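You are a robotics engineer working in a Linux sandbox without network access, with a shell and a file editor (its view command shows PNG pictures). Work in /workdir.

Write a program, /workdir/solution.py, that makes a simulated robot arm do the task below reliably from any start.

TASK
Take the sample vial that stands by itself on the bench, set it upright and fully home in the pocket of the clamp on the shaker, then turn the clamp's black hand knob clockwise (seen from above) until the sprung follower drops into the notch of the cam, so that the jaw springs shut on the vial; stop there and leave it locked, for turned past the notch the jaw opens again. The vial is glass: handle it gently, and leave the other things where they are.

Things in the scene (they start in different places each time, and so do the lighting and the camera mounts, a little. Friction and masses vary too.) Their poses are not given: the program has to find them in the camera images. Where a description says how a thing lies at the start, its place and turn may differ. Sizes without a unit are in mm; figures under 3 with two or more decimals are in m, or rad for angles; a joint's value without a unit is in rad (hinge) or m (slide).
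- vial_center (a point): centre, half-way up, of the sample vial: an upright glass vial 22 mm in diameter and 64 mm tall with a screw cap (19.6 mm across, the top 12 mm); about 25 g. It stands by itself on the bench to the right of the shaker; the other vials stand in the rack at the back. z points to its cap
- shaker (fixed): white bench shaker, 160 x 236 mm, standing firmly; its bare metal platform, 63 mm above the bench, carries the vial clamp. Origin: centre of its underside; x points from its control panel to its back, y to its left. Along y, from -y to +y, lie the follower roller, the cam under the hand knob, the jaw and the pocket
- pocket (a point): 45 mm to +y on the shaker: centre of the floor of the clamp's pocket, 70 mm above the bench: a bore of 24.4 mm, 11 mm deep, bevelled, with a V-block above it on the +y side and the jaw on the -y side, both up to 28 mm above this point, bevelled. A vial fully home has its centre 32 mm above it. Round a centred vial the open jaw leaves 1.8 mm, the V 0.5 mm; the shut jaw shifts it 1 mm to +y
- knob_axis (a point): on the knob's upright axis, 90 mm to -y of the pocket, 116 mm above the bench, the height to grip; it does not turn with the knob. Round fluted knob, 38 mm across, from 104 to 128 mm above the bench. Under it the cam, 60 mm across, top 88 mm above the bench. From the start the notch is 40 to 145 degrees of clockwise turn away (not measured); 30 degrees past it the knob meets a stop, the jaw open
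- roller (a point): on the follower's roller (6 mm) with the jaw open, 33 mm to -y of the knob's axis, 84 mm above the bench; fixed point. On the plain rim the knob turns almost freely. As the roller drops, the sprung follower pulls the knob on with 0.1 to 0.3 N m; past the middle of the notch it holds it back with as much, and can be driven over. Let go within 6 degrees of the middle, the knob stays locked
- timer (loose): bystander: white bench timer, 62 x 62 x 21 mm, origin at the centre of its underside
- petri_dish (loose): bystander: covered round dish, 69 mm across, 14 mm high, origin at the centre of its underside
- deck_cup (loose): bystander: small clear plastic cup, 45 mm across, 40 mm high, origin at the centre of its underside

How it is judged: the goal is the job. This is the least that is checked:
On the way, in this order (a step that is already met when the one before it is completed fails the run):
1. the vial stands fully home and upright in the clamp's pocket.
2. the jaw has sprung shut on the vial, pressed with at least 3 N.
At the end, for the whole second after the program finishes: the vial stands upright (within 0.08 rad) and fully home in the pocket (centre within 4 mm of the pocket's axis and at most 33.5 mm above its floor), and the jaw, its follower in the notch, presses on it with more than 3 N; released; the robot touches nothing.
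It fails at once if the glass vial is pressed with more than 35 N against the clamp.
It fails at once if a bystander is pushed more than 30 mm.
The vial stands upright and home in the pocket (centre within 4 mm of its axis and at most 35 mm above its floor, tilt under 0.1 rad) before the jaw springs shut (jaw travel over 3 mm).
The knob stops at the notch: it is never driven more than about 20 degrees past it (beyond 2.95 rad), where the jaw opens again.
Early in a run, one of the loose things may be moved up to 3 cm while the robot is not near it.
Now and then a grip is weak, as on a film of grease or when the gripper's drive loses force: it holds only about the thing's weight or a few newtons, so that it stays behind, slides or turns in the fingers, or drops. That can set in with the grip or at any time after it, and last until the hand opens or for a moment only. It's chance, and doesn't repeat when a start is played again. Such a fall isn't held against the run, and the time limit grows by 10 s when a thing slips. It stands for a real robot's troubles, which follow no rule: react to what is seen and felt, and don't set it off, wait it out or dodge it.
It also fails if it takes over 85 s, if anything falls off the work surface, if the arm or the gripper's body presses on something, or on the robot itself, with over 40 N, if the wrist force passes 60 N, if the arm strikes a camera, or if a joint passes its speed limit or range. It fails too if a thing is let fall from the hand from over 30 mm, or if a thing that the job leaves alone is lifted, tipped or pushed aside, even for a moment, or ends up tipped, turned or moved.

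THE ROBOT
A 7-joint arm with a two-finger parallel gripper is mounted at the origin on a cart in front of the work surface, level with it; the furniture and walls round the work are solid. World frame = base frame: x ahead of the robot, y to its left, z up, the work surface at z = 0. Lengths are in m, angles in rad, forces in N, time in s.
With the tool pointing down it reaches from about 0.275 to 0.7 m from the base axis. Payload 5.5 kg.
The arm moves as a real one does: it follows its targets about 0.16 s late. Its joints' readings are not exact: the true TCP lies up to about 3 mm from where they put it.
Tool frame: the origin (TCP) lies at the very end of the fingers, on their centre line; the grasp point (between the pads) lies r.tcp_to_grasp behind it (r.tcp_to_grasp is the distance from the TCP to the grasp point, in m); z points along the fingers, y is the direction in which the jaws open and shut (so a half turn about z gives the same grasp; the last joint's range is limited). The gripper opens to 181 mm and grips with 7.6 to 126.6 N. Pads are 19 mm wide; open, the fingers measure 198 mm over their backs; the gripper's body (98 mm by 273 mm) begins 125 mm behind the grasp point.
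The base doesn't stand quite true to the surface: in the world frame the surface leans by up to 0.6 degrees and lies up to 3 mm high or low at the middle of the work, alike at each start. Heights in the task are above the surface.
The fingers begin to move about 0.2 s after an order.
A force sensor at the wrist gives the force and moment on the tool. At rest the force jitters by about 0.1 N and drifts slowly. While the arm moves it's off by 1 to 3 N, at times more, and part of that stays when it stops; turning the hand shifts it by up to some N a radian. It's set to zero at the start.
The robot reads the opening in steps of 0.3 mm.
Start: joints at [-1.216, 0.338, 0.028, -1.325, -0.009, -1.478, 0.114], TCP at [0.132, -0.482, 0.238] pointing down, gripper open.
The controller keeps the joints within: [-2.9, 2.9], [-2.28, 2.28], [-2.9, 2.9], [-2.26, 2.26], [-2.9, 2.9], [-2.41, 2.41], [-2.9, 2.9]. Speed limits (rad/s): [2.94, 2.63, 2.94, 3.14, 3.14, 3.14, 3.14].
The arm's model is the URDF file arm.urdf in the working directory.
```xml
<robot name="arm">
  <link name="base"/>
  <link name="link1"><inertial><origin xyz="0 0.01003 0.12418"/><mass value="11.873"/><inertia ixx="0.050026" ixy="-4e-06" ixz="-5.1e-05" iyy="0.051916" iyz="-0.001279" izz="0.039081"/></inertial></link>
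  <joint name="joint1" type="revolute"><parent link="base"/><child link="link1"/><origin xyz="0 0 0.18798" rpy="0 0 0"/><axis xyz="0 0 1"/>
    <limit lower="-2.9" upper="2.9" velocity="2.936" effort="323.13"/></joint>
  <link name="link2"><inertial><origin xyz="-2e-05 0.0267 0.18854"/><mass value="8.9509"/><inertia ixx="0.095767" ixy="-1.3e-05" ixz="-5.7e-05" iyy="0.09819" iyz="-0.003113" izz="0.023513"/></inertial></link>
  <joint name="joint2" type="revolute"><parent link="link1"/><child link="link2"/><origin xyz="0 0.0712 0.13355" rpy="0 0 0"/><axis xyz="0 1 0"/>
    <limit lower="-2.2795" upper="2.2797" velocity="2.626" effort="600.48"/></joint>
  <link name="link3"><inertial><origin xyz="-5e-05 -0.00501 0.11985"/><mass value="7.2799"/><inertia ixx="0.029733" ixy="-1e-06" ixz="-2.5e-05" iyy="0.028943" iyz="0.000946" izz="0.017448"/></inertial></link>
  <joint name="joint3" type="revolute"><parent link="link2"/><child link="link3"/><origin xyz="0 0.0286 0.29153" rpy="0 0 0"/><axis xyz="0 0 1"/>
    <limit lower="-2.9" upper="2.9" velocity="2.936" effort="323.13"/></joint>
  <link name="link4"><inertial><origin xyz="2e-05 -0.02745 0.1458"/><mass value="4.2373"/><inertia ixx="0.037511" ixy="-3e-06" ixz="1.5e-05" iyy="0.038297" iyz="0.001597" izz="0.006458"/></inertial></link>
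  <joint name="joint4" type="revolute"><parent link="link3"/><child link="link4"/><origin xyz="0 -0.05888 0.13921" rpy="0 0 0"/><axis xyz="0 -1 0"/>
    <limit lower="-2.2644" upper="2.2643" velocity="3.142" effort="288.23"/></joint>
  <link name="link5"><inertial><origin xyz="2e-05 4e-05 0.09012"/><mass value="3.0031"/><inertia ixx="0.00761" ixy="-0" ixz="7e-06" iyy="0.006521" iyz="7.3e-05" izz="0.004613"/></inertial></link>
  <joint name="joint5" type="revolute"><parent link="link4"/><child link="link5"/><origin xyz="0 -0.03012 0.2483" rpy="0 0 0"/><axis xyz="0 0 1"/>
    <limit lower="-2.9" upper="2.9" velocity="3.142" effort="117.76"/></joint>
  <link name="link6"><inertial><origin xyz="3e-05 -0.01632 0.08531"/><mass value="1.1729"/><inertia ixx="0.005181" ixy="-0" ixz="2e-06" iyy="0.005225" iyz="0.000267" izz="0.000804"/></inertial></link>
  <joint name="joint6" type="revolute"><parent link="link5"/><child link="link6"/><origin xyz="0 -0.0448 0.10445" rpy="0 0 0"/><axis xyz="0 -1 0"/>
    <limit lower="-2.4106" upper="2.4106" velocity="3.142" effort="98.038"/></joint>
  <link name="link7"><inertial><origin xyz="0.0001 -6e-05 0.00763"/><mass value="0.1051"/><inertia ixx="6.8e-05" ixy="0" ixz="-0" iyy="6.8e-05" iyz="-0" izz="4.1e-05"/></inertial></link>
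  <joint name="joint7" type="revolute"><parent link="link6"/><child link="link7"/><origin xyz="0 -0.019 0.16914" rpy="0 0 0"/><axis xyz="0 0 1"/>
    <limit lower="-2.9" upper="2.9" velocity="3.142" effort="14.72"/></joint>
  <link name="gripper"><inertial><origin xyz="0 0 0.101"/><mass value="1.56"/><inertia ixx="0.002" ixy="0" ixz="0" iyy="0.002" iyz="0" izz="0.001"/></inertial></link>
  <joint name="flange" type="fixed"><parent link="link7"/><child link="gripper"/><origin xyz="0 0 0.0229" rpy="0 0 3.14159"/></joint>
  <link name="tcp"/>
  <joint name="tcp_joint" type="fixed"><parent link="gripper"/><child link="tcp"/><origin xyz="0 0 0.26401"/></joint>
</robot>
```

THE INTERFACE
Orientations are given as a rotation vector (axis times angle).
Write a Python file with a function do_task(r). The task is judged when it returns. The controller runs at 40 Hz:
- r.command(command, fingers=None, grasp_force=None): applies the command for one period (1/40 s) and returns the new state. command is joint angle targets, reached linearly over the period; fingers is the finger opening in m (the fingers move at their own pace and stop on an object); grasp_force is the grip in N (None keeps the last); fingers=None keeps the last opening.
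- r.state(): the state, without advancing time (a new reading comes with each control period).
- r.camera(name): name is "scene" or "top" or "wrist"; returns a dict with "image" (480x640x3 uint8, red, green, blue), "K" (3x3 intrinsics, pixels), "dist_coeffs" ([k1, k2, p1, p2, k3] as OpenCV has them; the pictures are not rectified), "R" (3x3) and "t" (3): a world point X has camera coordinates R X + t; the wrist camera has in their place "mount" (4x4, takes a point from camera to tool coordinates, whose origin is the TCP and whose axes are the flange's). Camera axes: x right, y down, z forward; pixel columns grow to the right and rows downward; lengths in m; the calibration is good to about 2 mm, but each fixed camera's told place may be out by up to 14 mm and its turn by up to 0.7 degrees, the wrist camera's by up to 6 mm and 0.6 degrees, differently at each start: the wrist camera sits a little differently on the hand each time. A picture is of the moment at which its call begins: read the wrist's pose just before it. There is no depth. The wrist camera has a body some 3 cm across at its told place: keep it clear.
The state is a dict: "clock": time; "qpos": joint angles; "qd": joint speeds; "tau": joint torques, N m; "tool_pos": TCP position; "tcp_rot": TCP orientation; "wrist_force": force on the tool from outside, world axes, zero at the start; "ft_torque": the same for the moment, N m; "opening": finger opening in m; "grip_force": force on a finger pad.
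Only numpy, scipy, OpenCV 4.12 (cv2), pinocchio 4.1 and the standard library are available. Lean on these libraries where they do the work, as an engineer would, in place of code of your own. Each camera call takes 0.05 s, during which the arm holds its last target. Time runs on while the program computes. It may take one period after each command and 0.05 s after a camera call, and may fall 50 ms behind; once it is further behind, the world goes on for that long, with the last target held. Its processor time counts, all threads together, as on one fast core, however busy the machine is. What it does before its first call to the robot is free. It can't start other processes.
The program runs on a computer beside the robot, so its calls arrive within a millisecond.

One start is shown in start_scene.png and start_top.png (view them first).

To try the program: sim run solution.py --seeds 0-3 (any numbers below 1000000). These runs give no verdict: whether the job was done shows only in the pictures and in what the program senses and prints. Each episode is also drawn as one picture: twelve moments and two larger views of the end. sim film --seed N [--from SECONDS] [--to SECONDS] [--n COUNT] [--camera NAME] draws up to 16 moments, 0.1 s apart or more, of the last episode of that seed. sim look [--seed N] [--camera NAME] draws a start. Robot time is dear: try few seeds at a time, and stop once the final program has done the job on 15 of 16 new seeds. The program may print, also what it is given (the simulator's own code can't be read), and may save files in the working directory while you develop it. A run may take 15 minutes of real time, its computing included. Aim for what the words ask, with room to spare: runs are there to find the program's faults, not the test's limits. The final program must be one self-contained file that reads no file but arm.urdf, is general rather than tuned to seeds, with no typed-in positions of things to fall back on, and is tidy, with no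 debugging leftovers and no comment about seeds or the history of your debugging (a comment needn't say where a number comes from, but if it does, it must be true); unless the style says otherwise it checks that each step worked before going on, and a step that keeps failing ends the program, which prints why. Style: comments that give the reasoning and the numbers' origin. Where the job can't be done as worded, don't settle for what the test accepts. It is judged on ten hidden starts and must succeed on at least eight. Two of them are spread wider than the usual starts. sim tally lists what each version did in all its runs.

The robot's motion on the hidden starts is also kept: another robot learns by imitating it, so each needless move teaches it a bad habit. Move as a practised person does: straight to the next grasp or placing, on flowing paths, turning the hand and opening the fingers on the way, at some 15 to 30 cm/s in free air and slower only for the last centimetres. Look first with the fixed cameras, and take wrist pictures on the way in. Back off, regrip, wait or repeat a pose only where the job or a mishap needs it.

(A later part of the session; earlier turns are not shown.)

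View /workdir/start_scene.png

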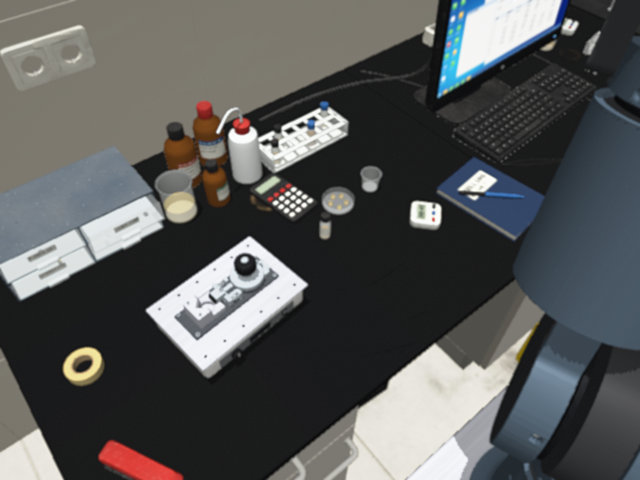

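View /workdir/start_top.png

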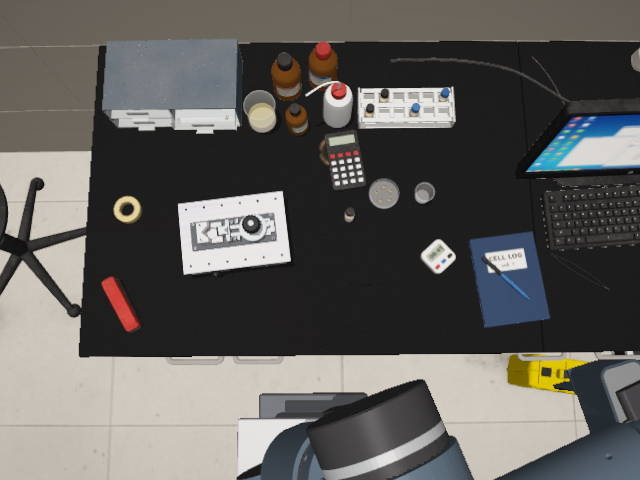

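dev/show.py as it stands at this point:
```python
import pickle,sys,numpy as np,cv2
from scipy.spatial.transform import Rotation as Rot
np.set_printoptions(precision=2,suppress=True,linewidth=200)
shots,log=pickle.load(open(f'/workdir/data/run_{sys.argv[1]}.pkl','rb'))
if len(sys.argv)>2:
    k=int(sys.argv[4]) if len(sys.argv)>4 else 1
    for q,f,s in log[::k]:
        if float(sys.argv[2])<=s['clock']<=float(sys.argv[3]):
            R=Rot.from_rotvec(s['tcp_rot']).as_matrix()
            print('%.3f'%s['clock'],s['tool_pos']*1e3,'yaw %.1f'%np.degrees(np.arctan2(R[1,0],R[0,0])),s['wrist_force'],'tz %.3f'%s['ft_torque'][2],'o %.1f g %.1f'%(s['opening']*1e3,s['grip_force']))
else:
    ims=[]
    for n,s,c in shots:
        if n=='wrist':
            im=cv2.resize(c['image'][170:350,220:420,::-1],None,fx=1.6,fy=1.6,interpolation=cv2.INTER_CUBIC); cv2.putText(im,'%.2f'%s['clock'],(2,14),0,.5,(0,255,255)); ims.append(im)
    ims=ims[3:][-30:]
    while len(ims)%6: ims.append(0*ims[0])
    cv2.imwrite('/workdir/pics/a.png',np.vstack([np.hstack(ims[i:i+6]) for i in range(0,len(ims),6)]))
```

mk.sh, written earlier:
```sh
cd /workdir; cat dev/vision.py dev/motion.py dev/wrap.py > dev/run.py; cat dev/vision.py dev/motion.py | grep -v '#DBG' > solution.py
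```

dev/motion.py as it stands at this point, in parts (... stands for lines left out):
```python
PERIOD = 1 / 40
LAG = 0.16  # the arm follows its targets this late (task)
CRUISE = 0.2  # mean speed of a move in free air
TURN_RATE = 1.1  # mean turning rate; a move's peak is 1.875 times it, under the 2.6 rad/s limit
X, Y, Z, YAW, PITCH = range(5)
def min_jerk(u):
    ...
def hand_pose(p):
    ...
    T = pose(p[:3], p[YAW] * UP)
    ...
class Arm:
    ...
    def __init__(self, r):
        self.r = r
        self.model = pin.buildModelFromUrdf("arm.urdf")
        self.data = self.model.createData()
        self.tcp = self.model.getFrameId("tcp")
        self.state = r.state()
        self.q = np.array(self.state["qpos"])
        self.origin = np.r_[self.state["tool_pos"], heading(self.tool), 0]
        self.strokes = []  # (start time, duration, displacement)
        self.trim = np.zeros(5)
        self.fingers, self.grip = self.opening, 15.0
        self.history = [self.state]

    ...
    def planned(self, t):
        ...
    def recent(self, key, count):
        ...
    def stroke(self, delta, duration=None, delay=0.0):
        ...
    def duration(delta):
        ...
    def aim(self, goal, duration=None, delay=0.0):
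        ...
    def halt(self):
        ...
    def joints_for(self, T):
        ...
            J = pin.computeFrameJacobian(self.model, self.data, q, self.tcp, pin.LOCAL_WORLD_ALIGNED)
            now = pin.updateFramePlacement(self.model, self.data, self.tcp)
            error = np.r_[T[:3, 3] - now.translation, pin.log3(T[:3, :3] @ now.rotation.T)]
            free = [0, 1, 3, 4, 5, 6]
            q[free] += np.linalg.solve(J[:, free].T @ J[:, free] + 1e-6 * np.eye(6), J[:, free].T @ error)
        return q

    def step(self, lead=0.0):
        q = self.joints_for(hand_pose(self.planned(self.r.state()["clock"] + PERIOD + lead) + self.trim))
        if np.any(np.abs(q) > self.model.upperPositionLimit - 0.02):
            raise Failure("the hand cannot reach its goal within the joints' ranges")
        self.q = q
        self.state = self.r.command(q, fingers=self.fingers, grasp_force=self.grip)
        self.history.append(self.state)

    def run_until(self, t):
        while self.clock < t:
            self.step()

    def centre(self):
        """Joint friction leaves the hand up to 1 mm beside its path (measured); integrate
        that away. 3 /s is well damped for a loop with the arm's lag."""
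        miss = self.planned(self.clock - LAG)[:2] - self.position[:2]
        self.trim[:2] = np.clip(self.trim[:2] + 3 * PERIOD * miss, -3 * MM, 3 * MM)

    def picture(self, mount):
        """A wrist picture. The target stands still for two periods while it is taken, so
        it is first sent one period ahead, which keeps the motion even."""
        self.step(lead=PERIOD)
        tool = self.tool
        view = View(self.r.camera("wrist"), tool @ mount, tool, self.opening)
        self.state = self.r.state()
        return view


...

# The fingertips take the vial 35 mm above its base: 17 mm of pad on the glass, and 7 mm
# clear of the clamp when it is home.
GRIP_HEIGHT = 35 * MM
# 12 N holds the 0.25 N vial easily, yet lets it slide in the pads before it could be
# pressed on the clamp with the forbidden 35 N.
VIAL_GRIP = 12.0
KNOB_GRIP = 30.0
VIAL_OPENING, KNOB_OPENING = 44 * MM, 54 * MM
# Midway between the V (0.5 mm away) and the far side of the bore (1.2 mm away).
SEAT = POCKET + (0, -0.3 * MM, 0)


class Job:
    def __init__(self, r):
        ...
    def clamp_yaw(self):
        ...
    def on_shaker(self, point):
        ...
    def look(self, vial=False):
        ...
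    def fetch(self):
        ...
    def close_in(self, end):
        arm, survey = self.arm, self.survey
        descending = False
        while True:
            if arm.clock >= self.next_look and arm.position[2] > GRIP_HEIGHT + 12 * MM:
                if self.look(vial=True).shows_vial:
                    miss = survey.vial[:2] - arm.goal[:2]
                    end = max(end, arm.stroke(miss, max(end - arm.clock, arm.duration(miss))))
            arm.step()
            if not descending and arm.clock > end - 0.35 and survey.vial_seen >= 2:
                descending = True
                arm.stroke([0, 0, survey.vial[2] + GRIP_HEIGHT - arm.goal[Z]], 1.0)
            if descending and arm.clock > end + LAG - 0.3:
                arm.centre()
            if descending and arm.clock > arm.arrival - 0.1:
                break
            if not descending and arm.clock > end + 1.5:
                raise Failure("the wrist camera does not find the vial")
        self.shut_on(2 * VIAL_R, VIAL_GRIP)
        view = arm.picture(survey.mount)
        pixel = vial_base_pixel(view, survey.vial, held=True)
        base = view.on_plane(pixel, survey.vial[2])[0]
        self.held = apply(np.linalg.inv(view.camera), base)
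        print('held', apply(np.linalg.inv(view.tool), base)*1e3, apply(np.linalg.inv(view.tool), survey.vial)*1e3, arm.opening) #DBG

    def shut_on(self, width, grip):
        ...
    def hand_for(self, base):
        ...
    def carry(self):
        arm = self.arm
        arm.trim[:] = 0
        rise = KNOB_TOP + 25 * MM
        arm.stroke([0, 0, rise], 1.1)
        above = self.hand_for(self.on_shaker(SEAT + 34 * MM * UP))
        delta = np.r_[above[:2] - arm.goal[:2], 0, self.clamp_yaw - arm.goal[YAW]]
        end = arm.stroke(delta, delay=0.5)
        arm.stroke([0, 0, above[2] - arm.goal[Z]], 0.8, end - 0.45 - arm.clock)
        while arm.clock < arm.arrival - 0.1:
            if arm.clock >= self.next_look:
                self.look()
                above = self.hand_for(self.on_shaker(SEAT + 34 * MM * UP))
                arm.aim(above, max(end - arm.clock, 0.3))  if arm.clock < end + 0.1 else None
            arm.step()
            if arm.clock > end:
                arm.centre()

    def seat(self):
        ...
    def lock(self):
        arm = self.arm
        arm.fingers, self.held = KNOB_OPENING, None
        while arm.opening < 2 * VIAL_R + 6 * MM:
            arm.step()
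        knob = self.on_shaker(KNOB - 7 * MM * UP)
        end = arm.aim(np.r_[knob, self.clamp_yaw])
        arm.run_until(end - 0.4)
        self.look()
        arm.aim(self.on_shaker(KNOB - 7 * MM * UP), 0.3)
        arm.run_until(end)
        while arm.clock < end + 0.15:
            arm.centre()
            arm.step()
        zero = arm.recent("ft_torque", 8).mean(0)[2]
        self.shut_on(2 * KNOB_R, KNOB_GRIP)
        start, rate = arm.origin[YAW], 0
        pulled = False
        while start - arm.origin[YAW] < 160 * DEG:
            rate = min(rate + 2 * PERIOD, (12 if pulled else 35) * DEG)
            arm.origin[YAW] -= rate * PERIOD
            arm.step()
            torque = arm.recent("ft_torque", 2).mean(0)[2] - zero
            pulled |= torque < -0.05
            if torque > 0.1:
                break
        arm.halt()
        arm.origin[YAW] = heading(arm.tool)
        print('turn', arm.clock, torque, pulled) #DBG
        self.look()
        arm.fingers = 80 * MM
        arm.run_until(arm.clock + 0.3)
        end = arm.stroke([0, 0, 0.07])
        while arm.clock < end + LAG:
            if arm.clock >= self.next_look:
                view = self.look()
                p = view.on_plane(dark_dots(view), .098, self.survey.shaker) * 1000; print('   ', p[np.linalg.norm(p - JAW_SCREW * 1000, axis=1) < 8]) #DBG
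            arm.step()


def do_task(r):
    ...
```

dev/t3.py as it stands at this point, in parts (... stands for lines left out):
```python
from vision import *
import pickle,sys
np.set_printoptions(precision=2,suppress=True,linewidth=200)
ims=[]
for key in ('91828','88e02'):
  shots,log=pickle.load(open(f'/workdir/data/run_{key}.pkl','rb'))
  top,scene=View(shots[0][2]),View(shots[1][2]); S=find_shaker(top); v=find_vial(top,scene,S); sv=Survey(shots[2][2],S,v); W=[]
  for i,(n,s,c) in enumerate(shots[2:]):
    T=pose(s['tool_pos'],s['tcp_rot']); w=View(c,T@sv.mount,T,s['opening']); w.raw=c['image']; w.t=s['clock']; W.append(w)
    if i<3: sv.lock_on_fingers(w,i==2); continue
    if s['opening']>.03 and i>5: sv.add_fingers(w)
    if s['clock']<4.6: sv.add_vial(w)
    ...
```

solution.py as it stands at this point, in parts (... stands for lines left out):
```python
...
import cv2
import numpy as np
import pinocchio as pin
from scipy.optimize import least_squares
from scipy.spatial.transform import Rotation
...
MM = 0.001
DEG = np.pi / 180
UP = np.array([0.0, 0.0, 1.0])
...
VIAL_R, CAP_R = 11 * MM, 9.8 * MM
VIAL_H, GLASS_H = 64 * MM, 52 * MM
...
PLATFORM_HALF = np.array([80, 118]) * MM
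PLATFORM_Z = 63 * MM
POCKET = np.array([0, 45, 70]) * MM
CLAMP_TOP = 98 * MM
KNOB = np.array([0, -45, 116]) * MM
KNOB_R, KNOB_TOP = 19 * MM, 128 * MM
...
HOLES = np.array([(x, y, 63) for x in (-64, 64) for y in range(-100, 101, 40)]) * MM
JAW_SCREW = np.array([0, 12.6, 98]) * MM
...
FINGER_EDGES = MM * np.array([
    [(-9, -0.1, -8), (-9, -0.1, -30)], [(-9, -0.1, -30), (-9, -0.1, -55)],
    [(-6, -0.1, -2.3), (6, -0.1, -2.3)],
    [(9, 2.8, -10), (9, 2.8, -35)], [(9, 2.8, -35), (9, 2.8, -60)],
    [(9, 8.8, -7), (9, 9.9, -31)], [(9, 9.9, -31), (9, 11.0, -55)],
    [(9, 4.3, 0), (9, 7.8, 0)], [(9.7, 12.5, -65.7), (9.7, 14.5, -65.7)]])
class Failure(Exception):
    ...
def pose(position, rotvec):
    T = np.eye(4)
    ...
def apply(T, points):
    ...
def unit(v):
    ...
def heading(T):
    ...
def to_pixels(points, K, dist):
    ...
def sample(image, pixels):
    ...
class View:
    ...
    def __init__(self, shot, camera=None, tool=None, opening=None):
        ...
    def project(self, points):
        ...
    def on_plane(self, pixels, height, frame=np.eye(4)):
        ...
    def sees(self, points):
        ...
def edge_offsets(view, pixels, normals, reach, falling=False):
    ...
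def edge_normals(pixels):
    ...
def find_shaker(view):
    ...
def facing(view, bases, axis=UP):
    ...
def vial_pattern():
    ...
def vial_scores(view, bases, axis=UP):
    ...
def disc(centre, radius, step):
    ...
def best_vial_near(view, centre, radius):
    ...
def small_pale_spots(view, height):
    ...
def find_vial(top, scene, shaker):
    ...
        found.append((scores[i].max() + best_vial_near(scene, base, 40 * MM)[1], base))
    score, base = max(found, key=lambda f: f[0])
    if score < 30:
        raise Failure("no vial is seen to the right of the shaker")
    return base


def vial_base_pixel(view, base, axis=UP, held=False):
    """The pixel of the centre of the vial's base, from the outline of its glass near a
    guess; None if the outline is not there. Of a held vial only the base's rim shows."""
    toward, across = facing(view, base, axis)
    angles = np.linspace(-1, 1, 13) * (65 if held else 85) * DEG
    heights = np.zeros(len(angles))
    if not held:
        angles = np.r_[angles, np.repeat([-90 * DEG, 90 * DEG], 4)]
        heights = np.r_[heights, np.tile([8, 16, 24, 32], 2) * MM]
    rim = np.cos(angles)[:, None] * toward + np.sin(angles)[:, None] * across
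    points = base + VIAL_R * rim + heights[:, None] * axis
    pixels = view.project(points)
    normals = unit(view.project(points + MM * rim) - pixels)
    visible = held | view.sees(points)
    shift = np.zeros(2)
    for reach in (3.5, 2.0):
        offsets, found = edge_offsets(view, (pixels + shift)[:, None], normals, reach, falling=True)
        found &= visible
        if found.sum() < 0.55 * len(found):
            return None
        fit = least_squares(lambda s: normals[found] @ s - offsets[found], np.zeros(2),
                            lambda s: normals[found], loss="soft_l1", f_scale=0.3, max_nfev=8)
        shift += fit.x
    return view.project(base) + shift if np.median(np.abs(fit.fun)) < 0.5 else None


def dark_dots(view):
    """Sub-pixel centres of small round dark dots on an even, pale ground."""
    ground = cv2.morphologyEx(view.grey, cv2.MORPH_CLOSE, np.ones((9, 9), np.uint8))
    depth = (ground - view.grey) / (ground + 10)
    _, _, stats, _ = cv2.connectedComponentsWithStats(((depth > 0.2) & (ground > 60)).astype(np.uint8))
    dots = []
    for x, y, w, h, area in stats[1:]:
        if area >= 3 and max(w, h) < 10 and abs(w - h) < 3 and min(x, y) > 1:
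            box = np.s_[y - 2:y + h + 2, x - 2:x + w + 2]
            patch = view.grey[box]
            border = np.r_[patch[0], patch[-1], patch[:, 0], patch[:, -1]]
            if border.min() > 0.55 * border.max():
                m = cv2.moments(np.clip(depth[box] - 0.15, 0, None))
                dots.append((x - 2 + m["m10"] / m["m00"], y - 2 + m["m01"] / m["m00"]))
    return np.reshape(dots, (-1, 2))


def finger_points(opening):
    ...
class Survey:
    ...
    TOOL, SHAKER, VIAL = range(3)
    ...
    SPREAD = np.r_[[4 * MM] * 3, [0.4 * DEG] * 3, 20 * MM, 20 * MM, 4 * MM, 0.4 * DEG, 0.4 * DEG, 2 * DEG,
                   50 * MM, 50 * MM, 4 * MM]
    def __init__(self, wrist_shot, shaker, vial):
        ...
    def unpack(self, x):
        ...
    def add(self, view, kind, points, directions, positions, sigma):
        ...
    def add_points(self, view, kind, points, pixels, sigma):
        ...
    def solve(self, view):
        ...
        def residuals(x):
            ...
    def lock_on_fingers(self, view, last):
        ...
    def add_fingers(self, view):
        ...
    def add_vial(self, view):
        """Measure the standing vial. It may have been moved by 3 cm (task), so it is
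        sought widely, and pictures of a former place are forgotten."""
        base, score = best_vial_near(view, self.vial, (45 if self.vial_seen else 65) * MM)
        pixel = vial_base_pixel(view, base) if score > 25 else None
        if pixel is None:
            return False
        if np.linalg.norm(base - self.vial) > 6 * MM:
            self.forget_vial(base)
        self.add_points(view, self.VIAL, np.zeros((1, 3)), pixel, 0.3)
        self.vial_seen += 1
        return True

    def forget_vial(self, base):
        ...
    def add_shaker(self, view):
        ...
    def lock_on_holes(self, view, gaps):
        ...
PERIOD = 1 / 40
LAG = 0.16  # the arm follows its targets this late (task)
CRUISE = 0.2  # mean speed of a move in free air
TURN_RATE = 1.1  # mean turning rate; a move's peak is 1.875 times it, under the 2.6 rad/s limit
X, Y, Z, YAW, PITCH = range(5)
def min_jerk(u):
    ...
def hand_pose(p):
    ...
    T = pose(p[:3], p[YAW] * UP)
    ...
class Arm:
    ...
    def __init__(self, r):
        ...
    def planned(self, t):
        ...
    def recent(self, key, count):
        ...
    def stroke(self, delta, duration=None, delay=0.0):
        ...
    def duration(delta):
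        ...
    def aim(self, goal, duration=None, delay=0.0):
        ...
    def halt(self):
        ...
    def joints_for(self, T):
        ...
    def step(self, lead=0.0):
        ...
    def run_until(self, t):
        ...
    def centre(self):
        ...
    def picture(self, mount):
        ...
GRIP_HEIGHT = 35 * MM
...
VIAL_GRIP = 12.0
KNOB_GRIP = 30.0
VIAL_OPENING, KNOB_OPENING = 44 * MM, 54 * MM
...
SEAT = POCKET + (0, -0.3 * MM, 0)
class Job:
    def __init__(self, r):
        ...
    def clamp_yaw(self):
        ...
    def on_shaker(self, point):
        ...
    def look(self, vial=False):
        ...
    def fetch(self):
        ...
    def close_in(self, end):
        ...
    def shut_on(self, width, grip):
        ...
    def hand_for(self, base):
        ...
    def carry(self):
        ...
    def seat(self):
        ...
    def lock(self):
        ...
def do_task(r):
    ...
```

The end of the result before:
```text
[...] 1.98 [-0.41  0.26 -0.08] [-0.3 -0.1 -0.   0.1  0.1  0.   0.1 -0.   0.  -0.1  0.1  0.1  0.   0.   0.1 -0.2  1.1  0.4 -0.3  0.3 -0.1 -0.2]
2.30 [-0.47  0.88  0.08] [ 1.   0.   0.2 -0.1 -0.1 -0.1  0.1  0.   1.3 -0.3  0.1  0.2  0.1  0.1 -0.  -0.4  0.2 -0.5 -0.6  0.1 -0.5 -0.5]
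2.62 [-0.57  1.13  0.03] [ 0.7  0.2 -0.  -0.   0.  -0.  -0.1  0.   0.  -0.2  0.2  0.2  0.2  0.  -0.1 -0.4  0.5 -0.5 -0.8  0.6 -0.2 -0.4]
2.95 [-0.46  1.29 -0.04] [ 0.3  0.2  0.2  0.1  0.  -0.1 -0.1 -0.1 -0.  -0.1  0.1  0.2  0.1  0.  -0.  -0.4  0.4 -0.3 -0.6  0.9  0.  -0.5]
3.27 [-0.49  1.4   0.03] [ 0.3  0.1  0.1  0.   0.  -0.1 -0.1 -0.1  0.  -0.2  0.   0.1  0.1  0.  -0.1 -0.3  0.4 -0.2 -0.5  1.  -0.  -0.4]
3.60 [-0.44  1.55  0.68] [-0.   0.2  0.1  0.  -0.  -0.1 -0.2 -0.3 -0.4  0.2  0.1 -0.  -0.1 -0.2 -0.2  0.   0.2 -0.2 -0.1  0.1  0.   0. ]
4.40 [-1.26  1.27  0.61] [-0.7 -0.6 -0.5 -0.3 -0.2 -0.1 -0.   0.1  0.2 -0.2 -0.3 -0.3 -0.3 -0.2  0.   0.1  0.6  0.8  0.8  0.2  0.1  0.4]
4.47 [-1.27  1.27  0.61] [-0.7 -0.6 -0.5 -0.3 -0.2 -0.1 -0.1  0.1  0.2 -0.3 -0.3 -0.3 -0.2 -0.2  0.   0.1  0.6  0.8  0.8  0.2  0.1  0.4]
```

```bash
cd /workdir; python - <<'E'
s=open('dev/vision.py').read()
a=s.index("def vial_base_pixel"); b=s.index("def dark_dots")
s=s[:a]+'''def outline_part(angles, radius, heights, outward):
    return [(a * DEG, radius, h, outward) for a in angles for h in heights]


# Edges of the vial's pale part, as (angle round the axis from the camera's side, radius,
# height, +1 if the dark side is outward). The glass itself is all but invisible: the rim
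# that shows at the base is that of the contents (measured).
BASE_RIM = outline_part(np.linspace(-65, 65, 9), 9.9 * MM, [1 * MM], 1)
CAP_RIM = outline_part(np.linspace(-50, 50, 7), CAP_R, [GLASS_H], -1)
FLANKS = outline_part((-90, 90), VIAL_R, np.array([24, 30, 36]) * MM, 1)


def outline_pixels(view, base, outline, axis=UP):
    """The outline's points in space, their pixels, and the normals from pale to dark."""
    angle, radius, height, outward = np.array(outline).T[..., None]
    toward, across = facing(view, base, axis)
    rim = np.cos(angle) * toward + np.sin(angle) * across
    points = base + radius * rim + height * axis
    pixels = view.project(points)
    return points, pixels, outward * unit(view.project(points + MM * rim) - pixels)


def fit_upright_vial(view, base, gripped=False):
    """Slide a guess of the base over the bench until the outline fits; None if it will
    not. A third unknown takes up the swelling of pale things in a bright exposure."""
    outline = BASE_RIM + CAP_RIM + ([] if gripped else FLANKS)
    for reach in (3.5, 2.0):
        points, pixels, normals = outline_pixels(view, base, outline)
        offsets, found = edge_offsets(view, pixels[:, None], normals, reach, falling=True)
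        found &= gripped | view.sees(points)
        if found.sum() < 0.6 * len(found):
            return None
        per_mm = [((view.project(points + step) - pixels) * normals).sum(1) for step in np.eye(3)[:2] * MM]
        A = np.r_[np.c_[per_mm[0], per_mm[1], np.ones(len(found))][found], [(0, 0, 0.7)]]
        b = np.r_[offsets[found], 0]
        fit = least_squares(lambda s: A @ s - b, np.zeros(3), lambda s: A, loss="soft_l1", f_scale=0.3, max_nfev=8)
        base = base + np.r_[fit.x[:2], 0] * MM
    # Good fits leave about 0.2 px (measured).
    return base if np.median(np.abs(fit.fun)) < 0.45 else None


def cap_shift(view, base, axis, span):
    """How far up its axis the vial is from where base puts it, within span, judged by the
    edge between pale glass and dark cap, which needs no background. None if it is gone."""
    shifts = np.arange(*span, 0.5 * MM)
    _, pixels, normals = outline_pixels(view, base, CAP_RIM, axis)
    points = outline_pixels(view, base, CAP_RIM, axis)[0] + shifts[:, None, None] * axis
    pixels = view.project(points)
    pale, dark, cap = (sample(view.grey, pixels + k * normals) for k in (-1.2, 1.2, 6))
    # Beyond the edge it must stay dark, which a shadow's edge or a screw does not.
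    step = (pale / 255) ** 2.2 - (np.maximum(dark, cap) / 255) ** 2.2
    best = step.mean(1).argmax()
    sure = np.sort(pale[best] / (np.maximum(dark, cap)[best] + 10))[1] > 1.25
    return shifts[best] if sure else None


'''+s[b:]
s=s.replace('''        pixel = vial_base_pixel(view, base) if score > 25 else None
        if pixel is None:
''','''        base = fit_upright_vial(view, base) if score > 25 else None
        if base is None:
''').replace("np.zeros((1, 3)), pixel, 0.3)","np.zeros((1, 3)), view.project(base), 0.3)")
s=s.replace('''    _, pixels, normals = outline_pixels(view, base, CAP_RIM, axis)
    points = outline_pixels(view, base, CAP_RIM, axis)[0] + shifts[:, None, None] * axis
    pixels = view.project(points)
''','''    points, _, normals = outline_pixels(view, base, CAP_RIM, axis)
    pixels = view.project(points + shifts[:, None, None] * axis)
''')
open('dev/vision.py','w').write(s)

s=open('dev/motion.py').read()
a=s.index("    def centre"); b=s.index("    def picture"); s=s[:a]+s[b:]
s=s.replace("        self.trim = np.zeros(5)\n","        self.sent = [self.q] * 5  # the targets of the last periods\n        self.due = self.q  # where the joints would be if only the lag held them back\n        self.stiffen = 0.8\n")
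a=s.index("    def step("); b=s.index("    def run_until")
s=s[:a]+'''    def step(self, lead=0.0):
        """One control period. Friction makes joints stick when they reverse, which takes
        the hand up to 5 mm off its path (measured), so a share of each joint's distance
        from where it is due is added to its target."""
        now = self.r.state()
        for _ in range(round((now["clock"] - self.history[-1]["clock"]) / PERIOD)):
            self.model_lag(self.q)
        q = self.joints_for(hand_pose(self.planned(now["clock"] + PERIOD + lead)))
        if np.any(np.abs(q) > self.model.upperPositionLimit - 0.02):
            raise Failure("the hand cannot reach its goal within the joints' ranges")
        push = self.stiffen * np.clip(self.due - now["qpos"], -0.01, 0.01)
        self.q = q
        self.state = self.r.command(q + push, fingers=self.fingers, grasp_force=self.grip)
        self.history.append(self.state)
        self.model_lag(q)

    def model_lag(self, target):
        """The lag acts as a dead time of 3.5 periods and a 0.08 s low-pass (measured)."""
        self.sent = self.sent[1:] + [target]
        self.due = self.due + (1 - np.exp(-PERIOD / 0.08)) * ((self.sent[0] + self.sent[1]) / 2 - self.due)

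'''+s[b:]
s=s.replace("""            if descending and arm.clock > end + LAG - 0.3:
                arm.centre()
""","").replace("""            if arm.clock > end:
                arm.centre()
""","").replace("            arm.centre()\n","").replace("        arm.trim[:] = 0\n","")
s=s.replace('''        pixel = vial_base_pixel(view, survey.vial, held=True)
        base = view.on_plane(pixel, survey.vial[2])[0]
        self.held = apply(np.linalg.inv(view.camera), base)
''','''        base = fit_upright_vial(view, survey.vial, gripped=True)
        self.held = apply(np.linalg.inv(view.camera), base)
''')
a=s.index("        start, rate = arm.origin[YAW], 0"); b=s.index("        print('turn'")
s=s[:a]+'''        arm.halt(); arm.stiffen = 0
        arm.origin[:3] = arm.position
        f0 = np.mean([h["wrist_force"] for h in arm.history if h["grip_force"] < 1][-6:], 0)
        start, rate = arm.origin[YAW], 0
        pulled = False; top = 40 if self.survey.shaker[1,3] < 0.17 else 25
        while start - arm.origin[YAW] < 165 * DEG:
            rate = min(rate + 2 * PERIOD, top * DEG)
            arm.origin[YAW] -= rate * PERIOD
            f = arm.recent("wrist_force", 2).mean(0) - f0
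            f = f - np.clip(f, -3, 3)
            arm.origin[:3] += 0.3 * (arm.position + 0.05 * MM * f - arm.origin[:3])
            arm.step()
            torque = arm.recent("ft_torque", 2).mean(0)[2] - zero
            if torque < -0.07 and not pulled: pulled = arm.origin[YAW]
            if pulled and pulled - arm.origin[YAW] > 30 * DEG:
                break
'''+s[b:]
s=s.replace("KNOB_GRIP = 30.0","KNOB_GRIP = 18.0")
open('dev/motion.py','w').write(s)
E
sh dev/mk.sh; sim run dev/run.py --seeds 0-1
cat > dev/plot.py <<'E'
import pickle,sys,numpy as np,cv2
from scipy.spatial.transform import Rotation as Rot
rows=[]
for key in sys.argv[1:]:
    shots,log=pickle.load(open(f'/workdir/data/run_{key}.pkl','rb'))
    S=[s for q,f,s in log if s['grip_force']>.5 and 0.033<s['opening']<.042]
    if not S: continue
    R=Rot.from_rotvec([s['tcp_rot'] for s in S]).as_matrix(); y=-np.degrees(np.unwrap(np.arctan2(R[:,1,0],R[:,0,0]))); y-=y[0]
    im=np.full((300,1700,3),255,np.uint8)
    for a in range(0,170,10): cv2.line(im,(a*10,0),(a*10,300),(220,)*3); cv2.putText(im,str(a),(a*10,295),0,.4,0)
    for t in np.arange(-.3,.41,.1): cv2.line(im,(0,int(170-t*400)),(1700,int(170-t*400)),(220,)*3 if abs(t)>.01 else 0)
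    for k,col in enumerate(((0,180,0),(255,100,0),(200,0,200))): cv2.polylines(im,[np.c_[y*10,170-4*np.array([s['wrist_force'][k] for s in S])].astype(np.int32)],0,col)
    P=np.c_[y*10,170-400*np.array([s['ft_torque'][2] for s in S])].astype(np.int32)
    cv2.polylines(im,[P],0,(0,0,255),1)
    for p in P: cv2.circle(im,tuple(p),2,(0,0,255),-1)
    cv2.putText(im,key,(1600,20),0,.6,0); rows.append(im)
cv2.imwrite('/workdir/pics/b.png',np.vstack(rows))
E
python dev/plot.py 91828 88e02; python dev/show.py 91828 7 10.1 3
```

View /workdir/pics/b.png

```text
seed 0: ran (16.4 s)
  peaks (forces smoothed over 0.04 s; joint_speed as a share of its limit): {'wrist_N': 13.17, 'joint_speed': 0.41}
  printed:
    91828
    held [ 0.51 -0.24 36.67] [-0.04 -0.05 36.67] 0.020672000000000003
    seat 8.025 [0.   0.19 0.23] [-0.72 -0.72  7.88]
    turn 13.925 0.7682951303052963 False
        [[-0.23 13.41 98.  ]]
        [[-0.14 13.24 98.  ]]
        [[ 0.18 13.18 98.  ]]
seed 1: ran (19.92 s)
  peaks (forces smoothed over 0.04 s; joint_speed as a share of its limit): {'wrist_N': 34.35, 'joint_speed': 0.43}
  printed:
    88e02
    held [ 0.58 -0.09 34.98] [ 0.12  0.04 34.98] 0.020672000000000003
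    seat 9.15 [-0.13  0.39  1.3 ] [ 0.13 -0.24  5.31]
    turn 17.45 0.7468890073187748 False
        [[-0.17 13.26 98.  ]]
        [[-0.05 13.06 98.  ]]
        [[ 0.07 12.89 98.  ]]
seed 0 drawn, picture: /workdir/pics/film_19_0.png
seed 1 drawn, picture: /workdir/pics/film_19_1.png
2 run
7.000 [591.07 165.48 134.76] yaw 70.1 [-1.14 -1.05 -0.06] tz 0.006 o 20.4 g 12.0
7.075 [590.86 165.45 132.16] yaw 70.1 [-1.01 -1.16  0.04] tz 0.012 o 20.4 g 12.0
7.150 [590.59 165.41 129.2 ] yaw 70.1 [-0.96 -1.04  0.31] tz 0.017 o 20.4 g 12.0
7.225 [590.54 165.44 126.2 ] yaw 70.1 [-0.76 -1.03 -0.27] tz 0.008 o 20.4 g 12.0
7.300 [590.61 165.53 123.11] yaw 70.1 [-0.77 -1.63 -0.38] tz 0.012 o 20.4 g 12.0
7.375 [590.61 165.6  119.84] yaw 70.1 [-0.64 -1.31 -0.24] tz 0.026 o 20.4 g 12.0
7.450 [590.48 165.62 116.5 ] yaw 70.1 [-0.77 -1.37 -0.66] tz 0.017 o 20.4 g 12.0
7.525 [590.36 165.63 113.42] yaw 70.1 [-0.52 -0.98 -0.37] tz 0.015 o 20.4 g 12.0
7.600 [590.33 165.67 110.88] yaw 70.1 [-0.59 -1.05 -0.66] tz 0.017 o 20.4 g 12.0
7.675 [590.4  165.74 108.9 ] yaw 70.1 [-0.93 -1.02 -0.52] tz 0.015 o 20.4 g 12.0
7.750 [590.44 165.78 107.3 ] yaw 70.1 [-0.81 -1.   -0.54] tz 0.009 o 20.4 g 12.0
7.825 [590.4  165.8  106.04] yaw 70.1 [-0.71 -1.08 -0.51] tz 0.002 o 20.4 g 12.0
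7.900 [590.38 165.8  105.11] yaw 70.1 [-0.67 -0.96 -0.19] tz 0.010 o 20.4 g 12.0
7.975 [590.41 165.83 104.47] yaw 70.1 [-0.86 -1.34 -0.33] tz 0.013 o 20.4 g 12.0
8.050 [590.51 165.83 104.22] yaw 70.1 [-1.96 -1.59 11.27] tz 0.007 o 20.4 g 12.0
8.125 [590.57 165.86 104.2 ] yaw 70.1 [-2.27 -1.73 12.46] tz 0.033 o 20.4 g 12.0
8.200 [590.57 165.86 104.2 ] yaw 70.1 [-2.18 -1.74 12.43] tz 0.003 o 20.4 g 12.0
8.275 [590.55 165.88 104.15] yaw 70.1 [-0.34 -1.04  0.43] tz 0.003 o 25.2 g 0.0
8.350 [590.54 165.88 104.14] yaw 70.1 [-0.9  -1.56  0.33] tz 0.008 o 38.9 g 0.0
8.425 [590.53 165.88 104.12] yaw 70.1 [-0.23 -1.01  0.48] tz 0.005 o 50.5 g 0.0
8.500 [589.25 165.4  103.09] yaw 70.1 [-0.35 -0.53  0.84] tz 0.017 o 53.2 g 0.0
8.575 [586.71 162.28 100.48] yaw 70.3 [-0.45  0.37 -1.31] tz 0.014 o 53.8 g 0.0
8.650 [583.34 153.4   99.83] yaw 70.5 [-0.72 -0.87 -1.42] tz 0.017 o 54.1 g 0.0
8.775 [577.04 129.86 104.03] yaw 70.4 [ 0.26 -1.23  0.27] tz 0.026 o 54.1 g 0.0
8.850 [572.9  115.27 105.91] yaw 70.4 [-1.31 -1.25 -0.11] tz 0.014 o 54.1 g 0.0
8.925 [567.76 101.68 105.97] yaw 70.5 [-1.59 -2.3   0.57] tz 0.012 o 54.1 g 0.0
9.000 [563.59  91.18 105.55] yaw 70.6 [-1.77 -2.99  0.13] tz 0.016 o 54.1 g 0.0
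9.075 [561.82  84.96 105.82] yaw 70.6 [-1.57 -2.85 -0.08] tz 0.018 o 54.1 g 0.0
9.150 [561.66  82.58 106.4 ] yaw 70.6 [-0.79 -1.73  0.09] tz 0.010 o 54.1 g 0.0
9.225 [561.47  82.11 106.5 ] yaw 70.7 [-0.96 -1.43  0.04] tz 0.013 o 54.1 g 0.0
9.300 [560.84  82.08 106.15] yaw 70.8 [-0.78 -1.62  0.03] tz 0.008 o 54.1 g 0.0
9.375 [560.26  82.45 105.88] yaw 70.7 [-0.69 -0.92 -0.16] tz 0.016 o 54.1 g 0.0
9.450 [560.37  82.1  106.12] yaw 70.7 [-0.81 -1.19 -0.09] tz 0.018 o 46.8 g 0.0
9.525 [560.56  81.81 106.46] yaw 70.7 [-0.56 -1.36 -0.23] tz 0.016 o 40.4 g 0.0
9.600 [561.07  81.73 106.58] yaw 70.6 [ 0.25 -4.04 -4.13] tz -0.005 o 38.3 g 18.1
9.675 [561.07  81.72 106.58] yaw 70.6 [ 0.23 -3.83 -3.84] tz 0.014 o 38.3 g 18.0
9.750 [561.07  81.72 106.58] yaw 70.6 [ 0.25 -3.85 -3.83] tz 0.019 o 38.3 g 18.0
9.825 [561.08  81.71 106.58] yaw 70.3 [ 0.83 -3.89 -4.08] tz 0.075 o 38.3 g 18.0
9.900 [561.07  81.71 106.58] yaw 69.3 [ 0.16 -3.78 -3.87] tz 0.056 o 38.3 g 18.0
9.975 [561.08  81.72 106.58] yaw 67.7 [ 0.27 -4.   -4.15] tz 0.165 o 38.3 g 18.0
10.050 [561.07  81.71 106.58] yaw 65.5 [ 0.26 -3.2  -4.34] tz 0.120 o 38.3 g 18.0
```

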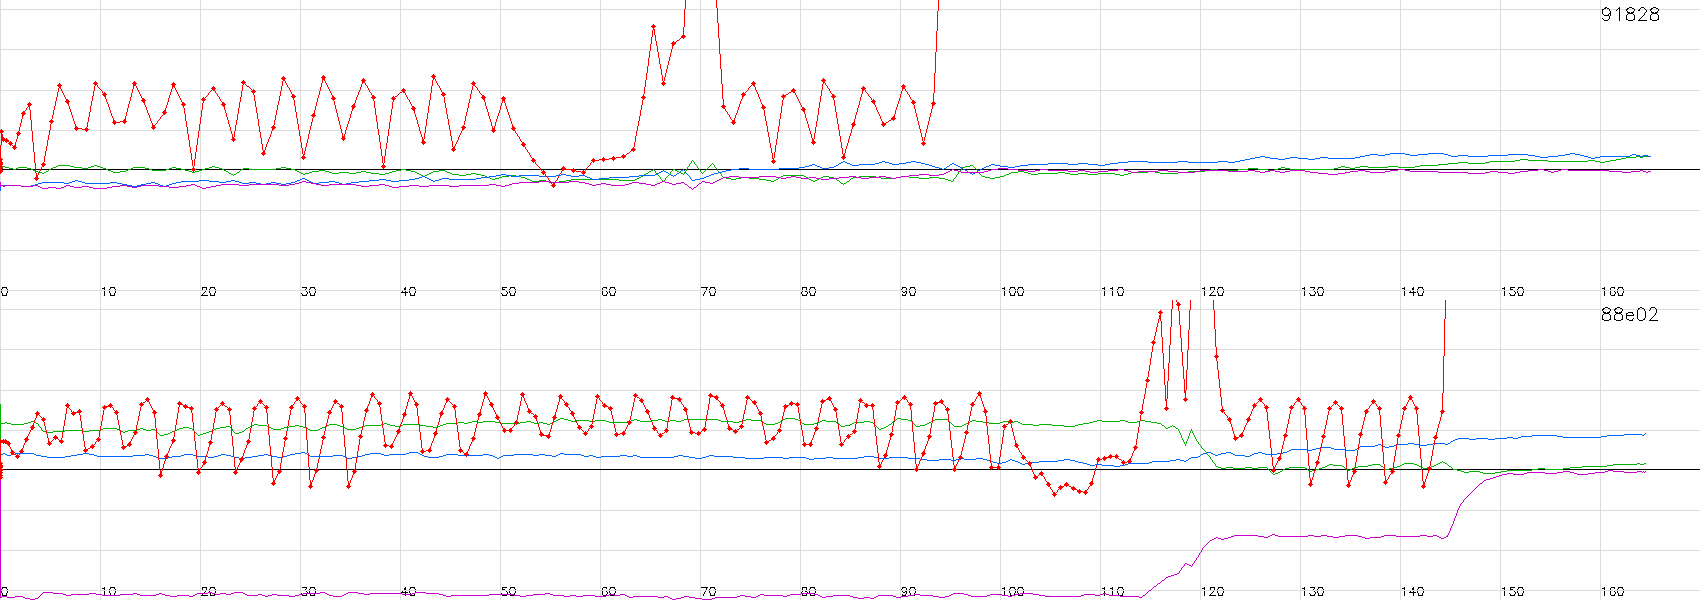

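```bash
cd /workdir; python - <<'E'
import pickle,numpy as np
np.set_printoptions(precision=1,suppress=True,linewidth=200)
shots,log=pickle.load(open('data/run_88e02.pkl','rb'))
for i,(q,f,s) in enumerate(log):
    if 9.4<s['clock']<11.1 and i%2==0 or 11.1<s['clock']<14 and i%12==0: print('%.3f'%s['clock'],s['tool_pos']*1e3,((q-s['qpos'])*1000)[[0,1,3,4,5]],s['tau'][[0,1,3,5]],s['wrist_force'],round(s['opening']*1e3,1))
E
cat data/run_88e02.txt; python dev/show.py 88e02 2.3 5.2 3
```

```text
9.425 [553.6 247.9 103. ] [-1.  -0.2  0.5 -0.2 -1.4] [  0.1 -47.2   4.6   3.6] [-0.7  0.8 -0.3] 29.5
9.475 [553.6 247.9 103. ] [-1.5 -0.3  0.5 -0.2 -1.5] [ -1.  -48.    5.3   3.1] [-0.5  0.6  0. ] 38.9
9.525 [553.6 247.9 103. ] [-4.2 -0.8 -0.1 -0.2 -1.3] [ -4.9 -49.3   5.7   2.5] [-0.5  0.6  0.1] 48.3
9.575 [553.6 247.9 103. ] [-10.6  -1.8  -1.5  -0.1  -1. ] [-18.1 -53.2   4.6   2.1] [-0.4  0.8  0.3] 52.0
9.625 [553.8 247.5 103. ] [-20.7  -3.5  -3.8  -0.1  -0.4] [-30.  -61.4   1.    2. ] [-0.8  1.5  0.5] 53.2
9.675 [554.4 245.5 102.9] [-32.   -5.6  -6.1  -0.1   0.3] [-37.7 -75.    0.2   2. ] [-0.4  2.6  0.1] 53.8
9.725 [555.3 241.2 102.3] [-42.1  -8.1  -6.6  -0.    0.9] [-40.7 -94.6   1.6   2.4] [-0.9  2.5  0.2] 53.8
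9.775 [556.8 234.4 101.6] [-59.1 -11.2  -5.9   0.    1. ] [ -40.2 -119.1    3.5    3. ] [-1.7  2.2  0.4] 54.1
9.875 [562.4 215.3 101.3] [-52.7 -11.9  -1.1   0.2   0.6] [ -18.5 -126.1    6.8    3.9] [-0.8  1.  -0.3] 54.1
9.925 [566.  205.5 102.3] [-49.5  -9.4   0.6   0.2  -0.2] [ -20.4 -114.9    6.4    3.8] [-0.9  1.2 -0.5] 54.1
9.975 [569.9 195.7 103.6] [-42.8  -6.1   1.4   0.2  -1.1] [ -10.9 -102.9    5.7    3.4] [-0.6  0.9 -0.1] 54.1
10.025 [573.3 186.6 104.5] [-34.4  -3.5   1.9   0.3  -2.1] [ -4.9 -97.8   7.3   2.6] [0.  0.3 0.5] 54.1
10.075 [576.  178.6 104.9] [-24.4  -2.2   2.5   0.3  -2.9] [   0.4 -102.3    9.9    1.6] [ 0.4 -0.   0.4] 54.1
10.125 [577.9 172.2 104.9] [-14.5  -2.    3.    0.3  -3.5] [   4.2 -105.9   13.     0.2] [ 0.  -0.2  0.3] 54.1
10.175 [579.2 167.9 104.9] [-7.  -2.   3.4  0.3 -3.9] [   4.4 -108.4   16.5   -1.2] [0.2 0.2 0.3] 54.1
10.225 [579.9 165.4 104.9] [-2.9 -2.   3.7  0.3 -4.2] [   0.2 -111.8   20.1   -2.7] [-0.1  0.  -0.3] 54.1
10.275 [580.2 164.4 104.9] [-1.5 -2.   3.8  0.3 -4.3] [  -5.7 -115.4   23.8   -4.2] [-0.4  0.3 -0.2] 54.1
10.325 [580.2 164.2 104.9] [-1.7 -2.   3.9  0.3 -4.3] [ -10.9 -116.4   27.5   -5.1] [ 0.   1.1 -0.2] 54.1
10.375 [579.8 164.  105.1] [-2.4 -1.5  4.   0.2 -2.8] [ -13.3 -113.6   31.1   -4.4] [-0.5  1.  -0.1] 54.1
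10.425 [579.5 163.9 105.4] [-2.8 -0.7  4.   0.2 -1.1] [ -16.2 -110.4   34.5   -4.3] [-0.6  1.1  0.1] 54.1
10.475 [579.6 163.8 105.7] [-2.9  0.1  4.   0.2 -0.5] [ -15.9 -107.9   38.    -4.4] [-0.4  1.2  0.1] 54.1
10.525 [579.7 163.6 105.8] [-2.3  0.6  4.   0.3 -0.5] [ -14.4 -107.1   41.3   -4.3] [-0.5  1.3  0.2] 52.6
10.575 [579.8 163.3 105.8] [-1.4  0.7  4.   0.2 -0.5] [ -13.2 -106.1   44.7   -4.3] [-0.5  1.3 -0.1] 46.8
10.625 [579.8 163.  105.8] [-0.6  0.7  4.   0.3 -0.5] [ -12.6 -104.6   48.1   -4.3] [-0.2  1.1 -0.3] 42.3
10.675 [580.4 163.2 106. ] [-0.2  0.6  3.5  0.2 -1.1] [ -13.  -103.7   44.    -4.4] [ 16.3   6.8 -10.1] 38.9
10.725 [580.7 163.3 106.2] [-0.2  0.4  1.6  0.2 -1.1] [ -12.4 -103.5   43.8   -4.4] [ 11.4   3.8 -31.9] 38.3
10.775 [580.7 163.3 106.2] [ 0.   0.7 -0.1  0.1  0.8] [ -11.9 -103.8   42.4   -4.4] [ 11.6   3.8 -32. ] 38.3
10.825 [580.7 163.3 106.2] [-0.1  1.4 -0.3  0.   1.7] [ -11.4 -101.6   38.7   -3.6] [ 11.6   3.8 -31.9] 38.3
10.875 [580.7 163.3 106.2] [-0.1  1.8 -0.5  0.   2.2] [-11.4 -97.7  35.9  -2.5] [ 11.6   3.8 -32. ] 38.3
10.925 [580.7 163.3 106.2] [-0.2  1.9 -0.5  0.   2.4] [-11.6 -94.6  34.2  -1.5] [ 11.7   3.6 -32. ] 38.3
10.975 [580.7 163.3 106.2] [-0.2  2.  -0.5  0.   2.5] [-11.7 -92.4  33.1  -0.7] [ 11.8   3.9 -31.5] 38.3
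11.025 [580.7 163.3 106.2] [-0.2  2.1 -0.5  0.   2.6] [-11.8 -91.1  32.5  -0.2] [ 11.5   3.9 -31.8] 38.3
11.075 [580.7 163.3 106.2] [-0.2  2.1 -0.5  0.   2.6] [-11.8 -90.4  32.2   0.1] [ 11.4   4.  -31.5] 38.3
11.125 [580.7 163.3 106.2] [-0.2  2.1 -0.6  0.   2.6] [-11.8 -90.   31.9   0.3] [ 12.1   4.  -32.4] 38.3
11.425 [580.8 163.3 106.2] [-0.1  2.  -0.6  0.   2.5] [-11.6 -90.3  31.3   0.4] [ 10.4   3.4 -31.5] 38.3
11.725 [580.8 163.3 106.2] [-0.1  2.  -0.7  0.   2.5] [-11.5 -90.3  31.3   0.4] [ 10.4   3.3 -31.4] 38.3
12.025 [580.8 163.3 106.2] [-0.1  2.  -0.6  0.   2.4] [-11.6 -90.1  31.5   0.3] [ 11.3   3.4 -31.3] 38.3
12.325 [580.8 163.3 106.2] [-0.1  2.1 -0.4  0.   2.3] [-11.7 -89.3  32.2   0.3] [ 11.3   3.3 -31.4] 38.3
12.625 [580.8 163.3 106.2] [-0.2  2.2 -0.2  0.   2.2] [-11.7 -88.8  32.7   0.1] [ 11.3   3.9 -31.2] 38.3
12.925 [580.8 163.3 106.2] [-0.2  2.3 -0.1  0.   2.2] [-11.8 -88.1  33.2   0.1] [ 12.    3.5 -31.3] 38.3
13.225 [580.8 163.3 106.2] [-0.2  2.3 -0.   0.   2.2] [-11.9 -87.5  33.7   0. ] [ 12.1   3.4 -31.4] 38.3
13.525 [580.8 163.3 106.2] [-0.2  2.4  0.   0.   2.1] [-12.  -86.9  34.1  -0. ] [ 12.2   3.3 -31.9] 38.3
13.825 [580.8 163.3 106.2] [-0.2  2.5  0.1  0.   2.1] [-12.  -86.7  34.1   0. ] [ 12.6   3.2 -32.3] 38.3
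look 1.7 False 0 [1.11 3.9  0.31] [0.17 0.06 0.18] [553.58 219.68  -0.  ] [547.92 -92.49   0.  ]
look 2.02 False 0 [1.08 4.21 0.32] [ 0.17 -0.    0.19] [553.58 219.68  -0.  ] [547.92 -92.49   0.  ]
look 2.35 False 0 [1.1  4.13 0.36] [0.17 0.01 0.19] [553.58 219.68  -0.  ] [547.92 -92.49  -0.  ]
look 2.67 False 0 [1.05 4.08 0.41] [0.19 0.03 0.19] [553.58 219.68   0.  ] [547.92 -92.49   0.  ]
look 3.0 True 0 [1.05 4.02 0.42] [0.19 0.04 0.19] [553.58 219.68  -0.  ] [ 557.85 -107.83   -0.  ]
look 3.33 False 0 [1.06 4.03 0.46] [0.19 0.04 0.19] [553.58 219.68  -0.  ] [ 557.83 -107.82   -0.  ]
look 3.65 True 0 [1.09 4.05 0.49] [0.19 0.03 0.18] [553.58 219.69  -0.18] [ 557.86 -107.96   -0.27]
look 3.98 False 0 [1.14 4.06 0.54] [0.17 0.03 0.18] [553.58 219.69  -0.18] [ 557.87 -107.99   -0.27]
look 4.3 True 0 [1.11 4.05 0.52] [0.18 0.03 0.18] [553.58 219.69  -0.17] [ 557.86 -107.84   -0.25]
held [ 0.58 -0.09 34.98] [ 0.12  0.04 34.98] 0.020672000000000003
look 5.28 False 0 [1.11 4.06 0.52] [0.18 0.03 0.18] [553.58 219.68  -0.09] [ 557.85 -107.8    -0.13]
look 5.6 False 0 [1.11 4.06 0.52] [0.18 0.03 0.18] [553.58 219.68  -0.09] [ 557.85 -107.8    -0.14]
look 5.92 False 0 [1.11 4.05 0.52] [0.18 0.03 0.18] [553.58 219.68  -0.2 ] [ 557.86 -107.87   -0.29]
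look 6.25 False 0 [1.12 4.06 0.52] [0.18 0.03 0.18] [553.58 219.68  -0.1 ] [ 557.85 -107.86   -0.14]
look 6.58 False 1 [1.03 3.95 0.2 ] [0.22 0.06 0.19] [567.32 204.44  -1.59] [ 557.9  -107.75   -0.2 ]
look 6.9 False 2 [1.03 3.94 0.17] [0.22 0.06 0.19] [567.33 205.08  -1.79] [ 557.9  -107.75   -0.21]
look 7.22 False 3 [1.02 3.98 0.5 ] [0.21 0.05 0.18] [567.35 205.1   -2.9 ] [ 557.98 -108.13   -1.69]
look 7.55 False 4 [0.97 3.95 0.49] [0.22 0.05 0.17] [567.3  205.18  -2.82] [ 557.94 -107.99   -1.21]
seat 9.15 [-0.13  0.39  1.3 ] [ 0.13 -0.24  5.31]
look 9.82 False 5 [0.55 4.26 0.39] [ 0.33 -0.02  0.17] [566.67 205.58  -2.81] [ 557.71 -107.78   -1.34]
turn 17.45 0.7468890073187748 False
look 17.52 False 6 [0.58 3.99 0.35] [0.33 0.05 0.17] [567.07 205.42  -2.83] [ 557.84 -107.66   -0.99]
look 17.9 False 7 [0.57 3.99 0.34] [0.33 0.05 0.17] [567.08 205.41  -2.84] [ 557.83 -107.64   -0.92]
    [[-0.17 13.26 98.  ]]
look 18.23 False 8 [0.6  3.99 0.34] [0.32 0.05 0.17] [567.14 205.36  -2.79] [ 557.84 -107.63   -0.81]
    [[-0.05 13.06 98.  ]]
look 18.55 False 9 [0.88 3.89 0.31] [0.26 0.07 0.17] [567.42 205.14  -2.75] [ 557.93 -107.72   -0.58]
    [[ 0.07 12.89 98.  ]]
2.375 [ 482.69 -150.38  128.91] yaw 80.3 [0.71 2.66 0.58] tz 0.039 o 44.1 g 0.0
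2.450 [ 495.11 -138.85  124.74] yaw 85.7 [-0.39  0.59 -0.2 ] tz 0.017 o 44.1 g 0.0
2.525 [ 507.03 -128.43  121.49] yaw 90.7 [-0.45  2.28  0.58] tz 0.022 o 44.1 g 0.0
2.600 [ 517.77 -119.29  118.71] yaw 95.0 [-0.45  2.11  0.1 ] tz 0.026 o 44.1 g 0.0
2.725 [ 531.54 -106.94  114.51] yaw 100.7 [ 0.19  1.04 -0.06] tz 0.020 o 44.1 g 0.0
2.800 [ 536.26 -101.62  112.5 ] yaw 103.1 [-0.5   1.54  0.18] tz 0.026 o 44.1 g 0.0
2.875 [540.35 -97.61 111.19] yaw 105.0 [-0.27  1.91 -0.31] tz 0.024 o 44.1 g 0.0
2.950 [543.53 -95.2  110.6 ] yaw 106.4 [-1.22  1.28  0.07] tz 0.013 o 44.1 g 0.0
3.075 [547.16 -93.45 109.82] yaw 107.5 [-0.36  1.28  0.13] tz 0.023 o 44.1 g 0.0
3.150 [547.72 -93.27 109.23] yaw 107.8 [-0.91  1.07 -0.17] tz 0.012 o 44.1 g 0.0
3.225 [549.39 -93.71 109.42] yaw 108.2 [-0.86  2.42 -0.4 ] tz 0.015 o 44.1 g 0.0
3.350 [ 555.84 -100.93  109.79] yaw 108.2 [-0.58  0.91  0.11] tz 0.020 o 44.1 g 0.0
3.425 [ 557.33 -105.99  108.43] yaw 108.0 [0.43 0.7  0.01] tz 0.014 o 44.1 g 0.0
3.500 [ 556.6  -108.03  107.3 ] yaw 107.9 [-0.39  0.83 -0.91] tz 0.014 o 44.1 g 0.0
3.575 [ 556.39 -108.17  107.42] yaw 108.0 [-0.23  1.5  -0.42] tz 0.004 o 44.1 g 0.0
3.700 [ 557.36 -108.26  108.01] yaw 108.0 [-0.32  1.28 -0.54] tz 0.003 o 44.1 g 0.0
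3.775 [ 557.61 -108.29  108.15] yaw 108.0 [-0.27  1.58 -0.44] tz 0.002 o 44.1 g 0.0
3.850 [ 557.61 -108.29  108.15] yaw 108.0 [-0.4   1.68 -0.61] tz 0.014 o 44.1 g 0.0
3.925 [ 557.6  -108.29  108.15] yaw 108.0 [-0.38  1.54 -0.52] tz 0.003 o 44.1 g 0.0
4.050 [ 562.23 -108.66  106.7 ] yaw 108.0 [0.15 1.48 1.71] tz 0.009 o 44.1 g 0.0
4.125 [ 561.19 -108.43  100.16] yaw 108.0 [-0.31  0.72  1.46] tz 0.006 o 44.1 g 0.0
4.200 [ 558.11 -107.95   89.33] yaw 108.0 [-1.25  0.66  0.3 ] tz 0.007 o 44.1 g 0.0
4.325 [ 557.3  -107.52   70.2 ] yaw 108.1 [-0.38  1.15 -0.79] tz 0.018 o 44.1 g 0.0
4.400 [ 557.64 -107.73   61.03] yaw 108.1 [-0.69  1.05  0.29] tz 0.008 o 44.1 g 0.0
4.475 [ 558.15 -108.08   53.2 ] yaw 108.1 [-0.45  0.86 -0.13] tz 0.006 o 44.1 g 0.0
4.550 [ 557.84 -107.99   46.37] yaw 108.1 [-0.02  1.48 -0.01] tz 0.001 o 44.1 g 0.0
4.625 [ 557.59 -107.9    40.77] yaw 108.0 [-0.23  0.92 -0.21] tz 0.014 o 44.1 g 0.0
4.700 [ 557.55 -107.9    36.96] yaw 108.0 [-0.55  0.9  -0.89] tz 0.013 o 44.1 g 0.0
4.775 [ 557.68 -107.93   35.24] yaw 108.0 [-0.55  1.37 -0.16] tz 0.005 o 44.1 g 0.0
4.850 [ 557.93 -107.98   34.96] yaw 108.0 [-0.32  1.34  0.11] tz -0.004 o 39.5 g 0.0
4.925 [ 557.94 -107.98   34.83] yaw 108.0 [-0.51  1.25  0.31] tz 0.002 o 29.8 g 0.0
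5.000 [ 557.86 -107.98   34.75] yaw 108.0 [-0.59  1.03  0.32] tz 0.011 o 24.0 g 0.0
5.075 [ 557.85 -107.97   34.73] yaw 108.0 [-0.48  1.22  0.5 ] tz -0.002 o 20.7 g 12.0
5.150 [ 557.86 -107.97   34.73] yaw 108.0 [-0.51  1.18  0.61] tz 0.008 o 20.7 g 12.0
```

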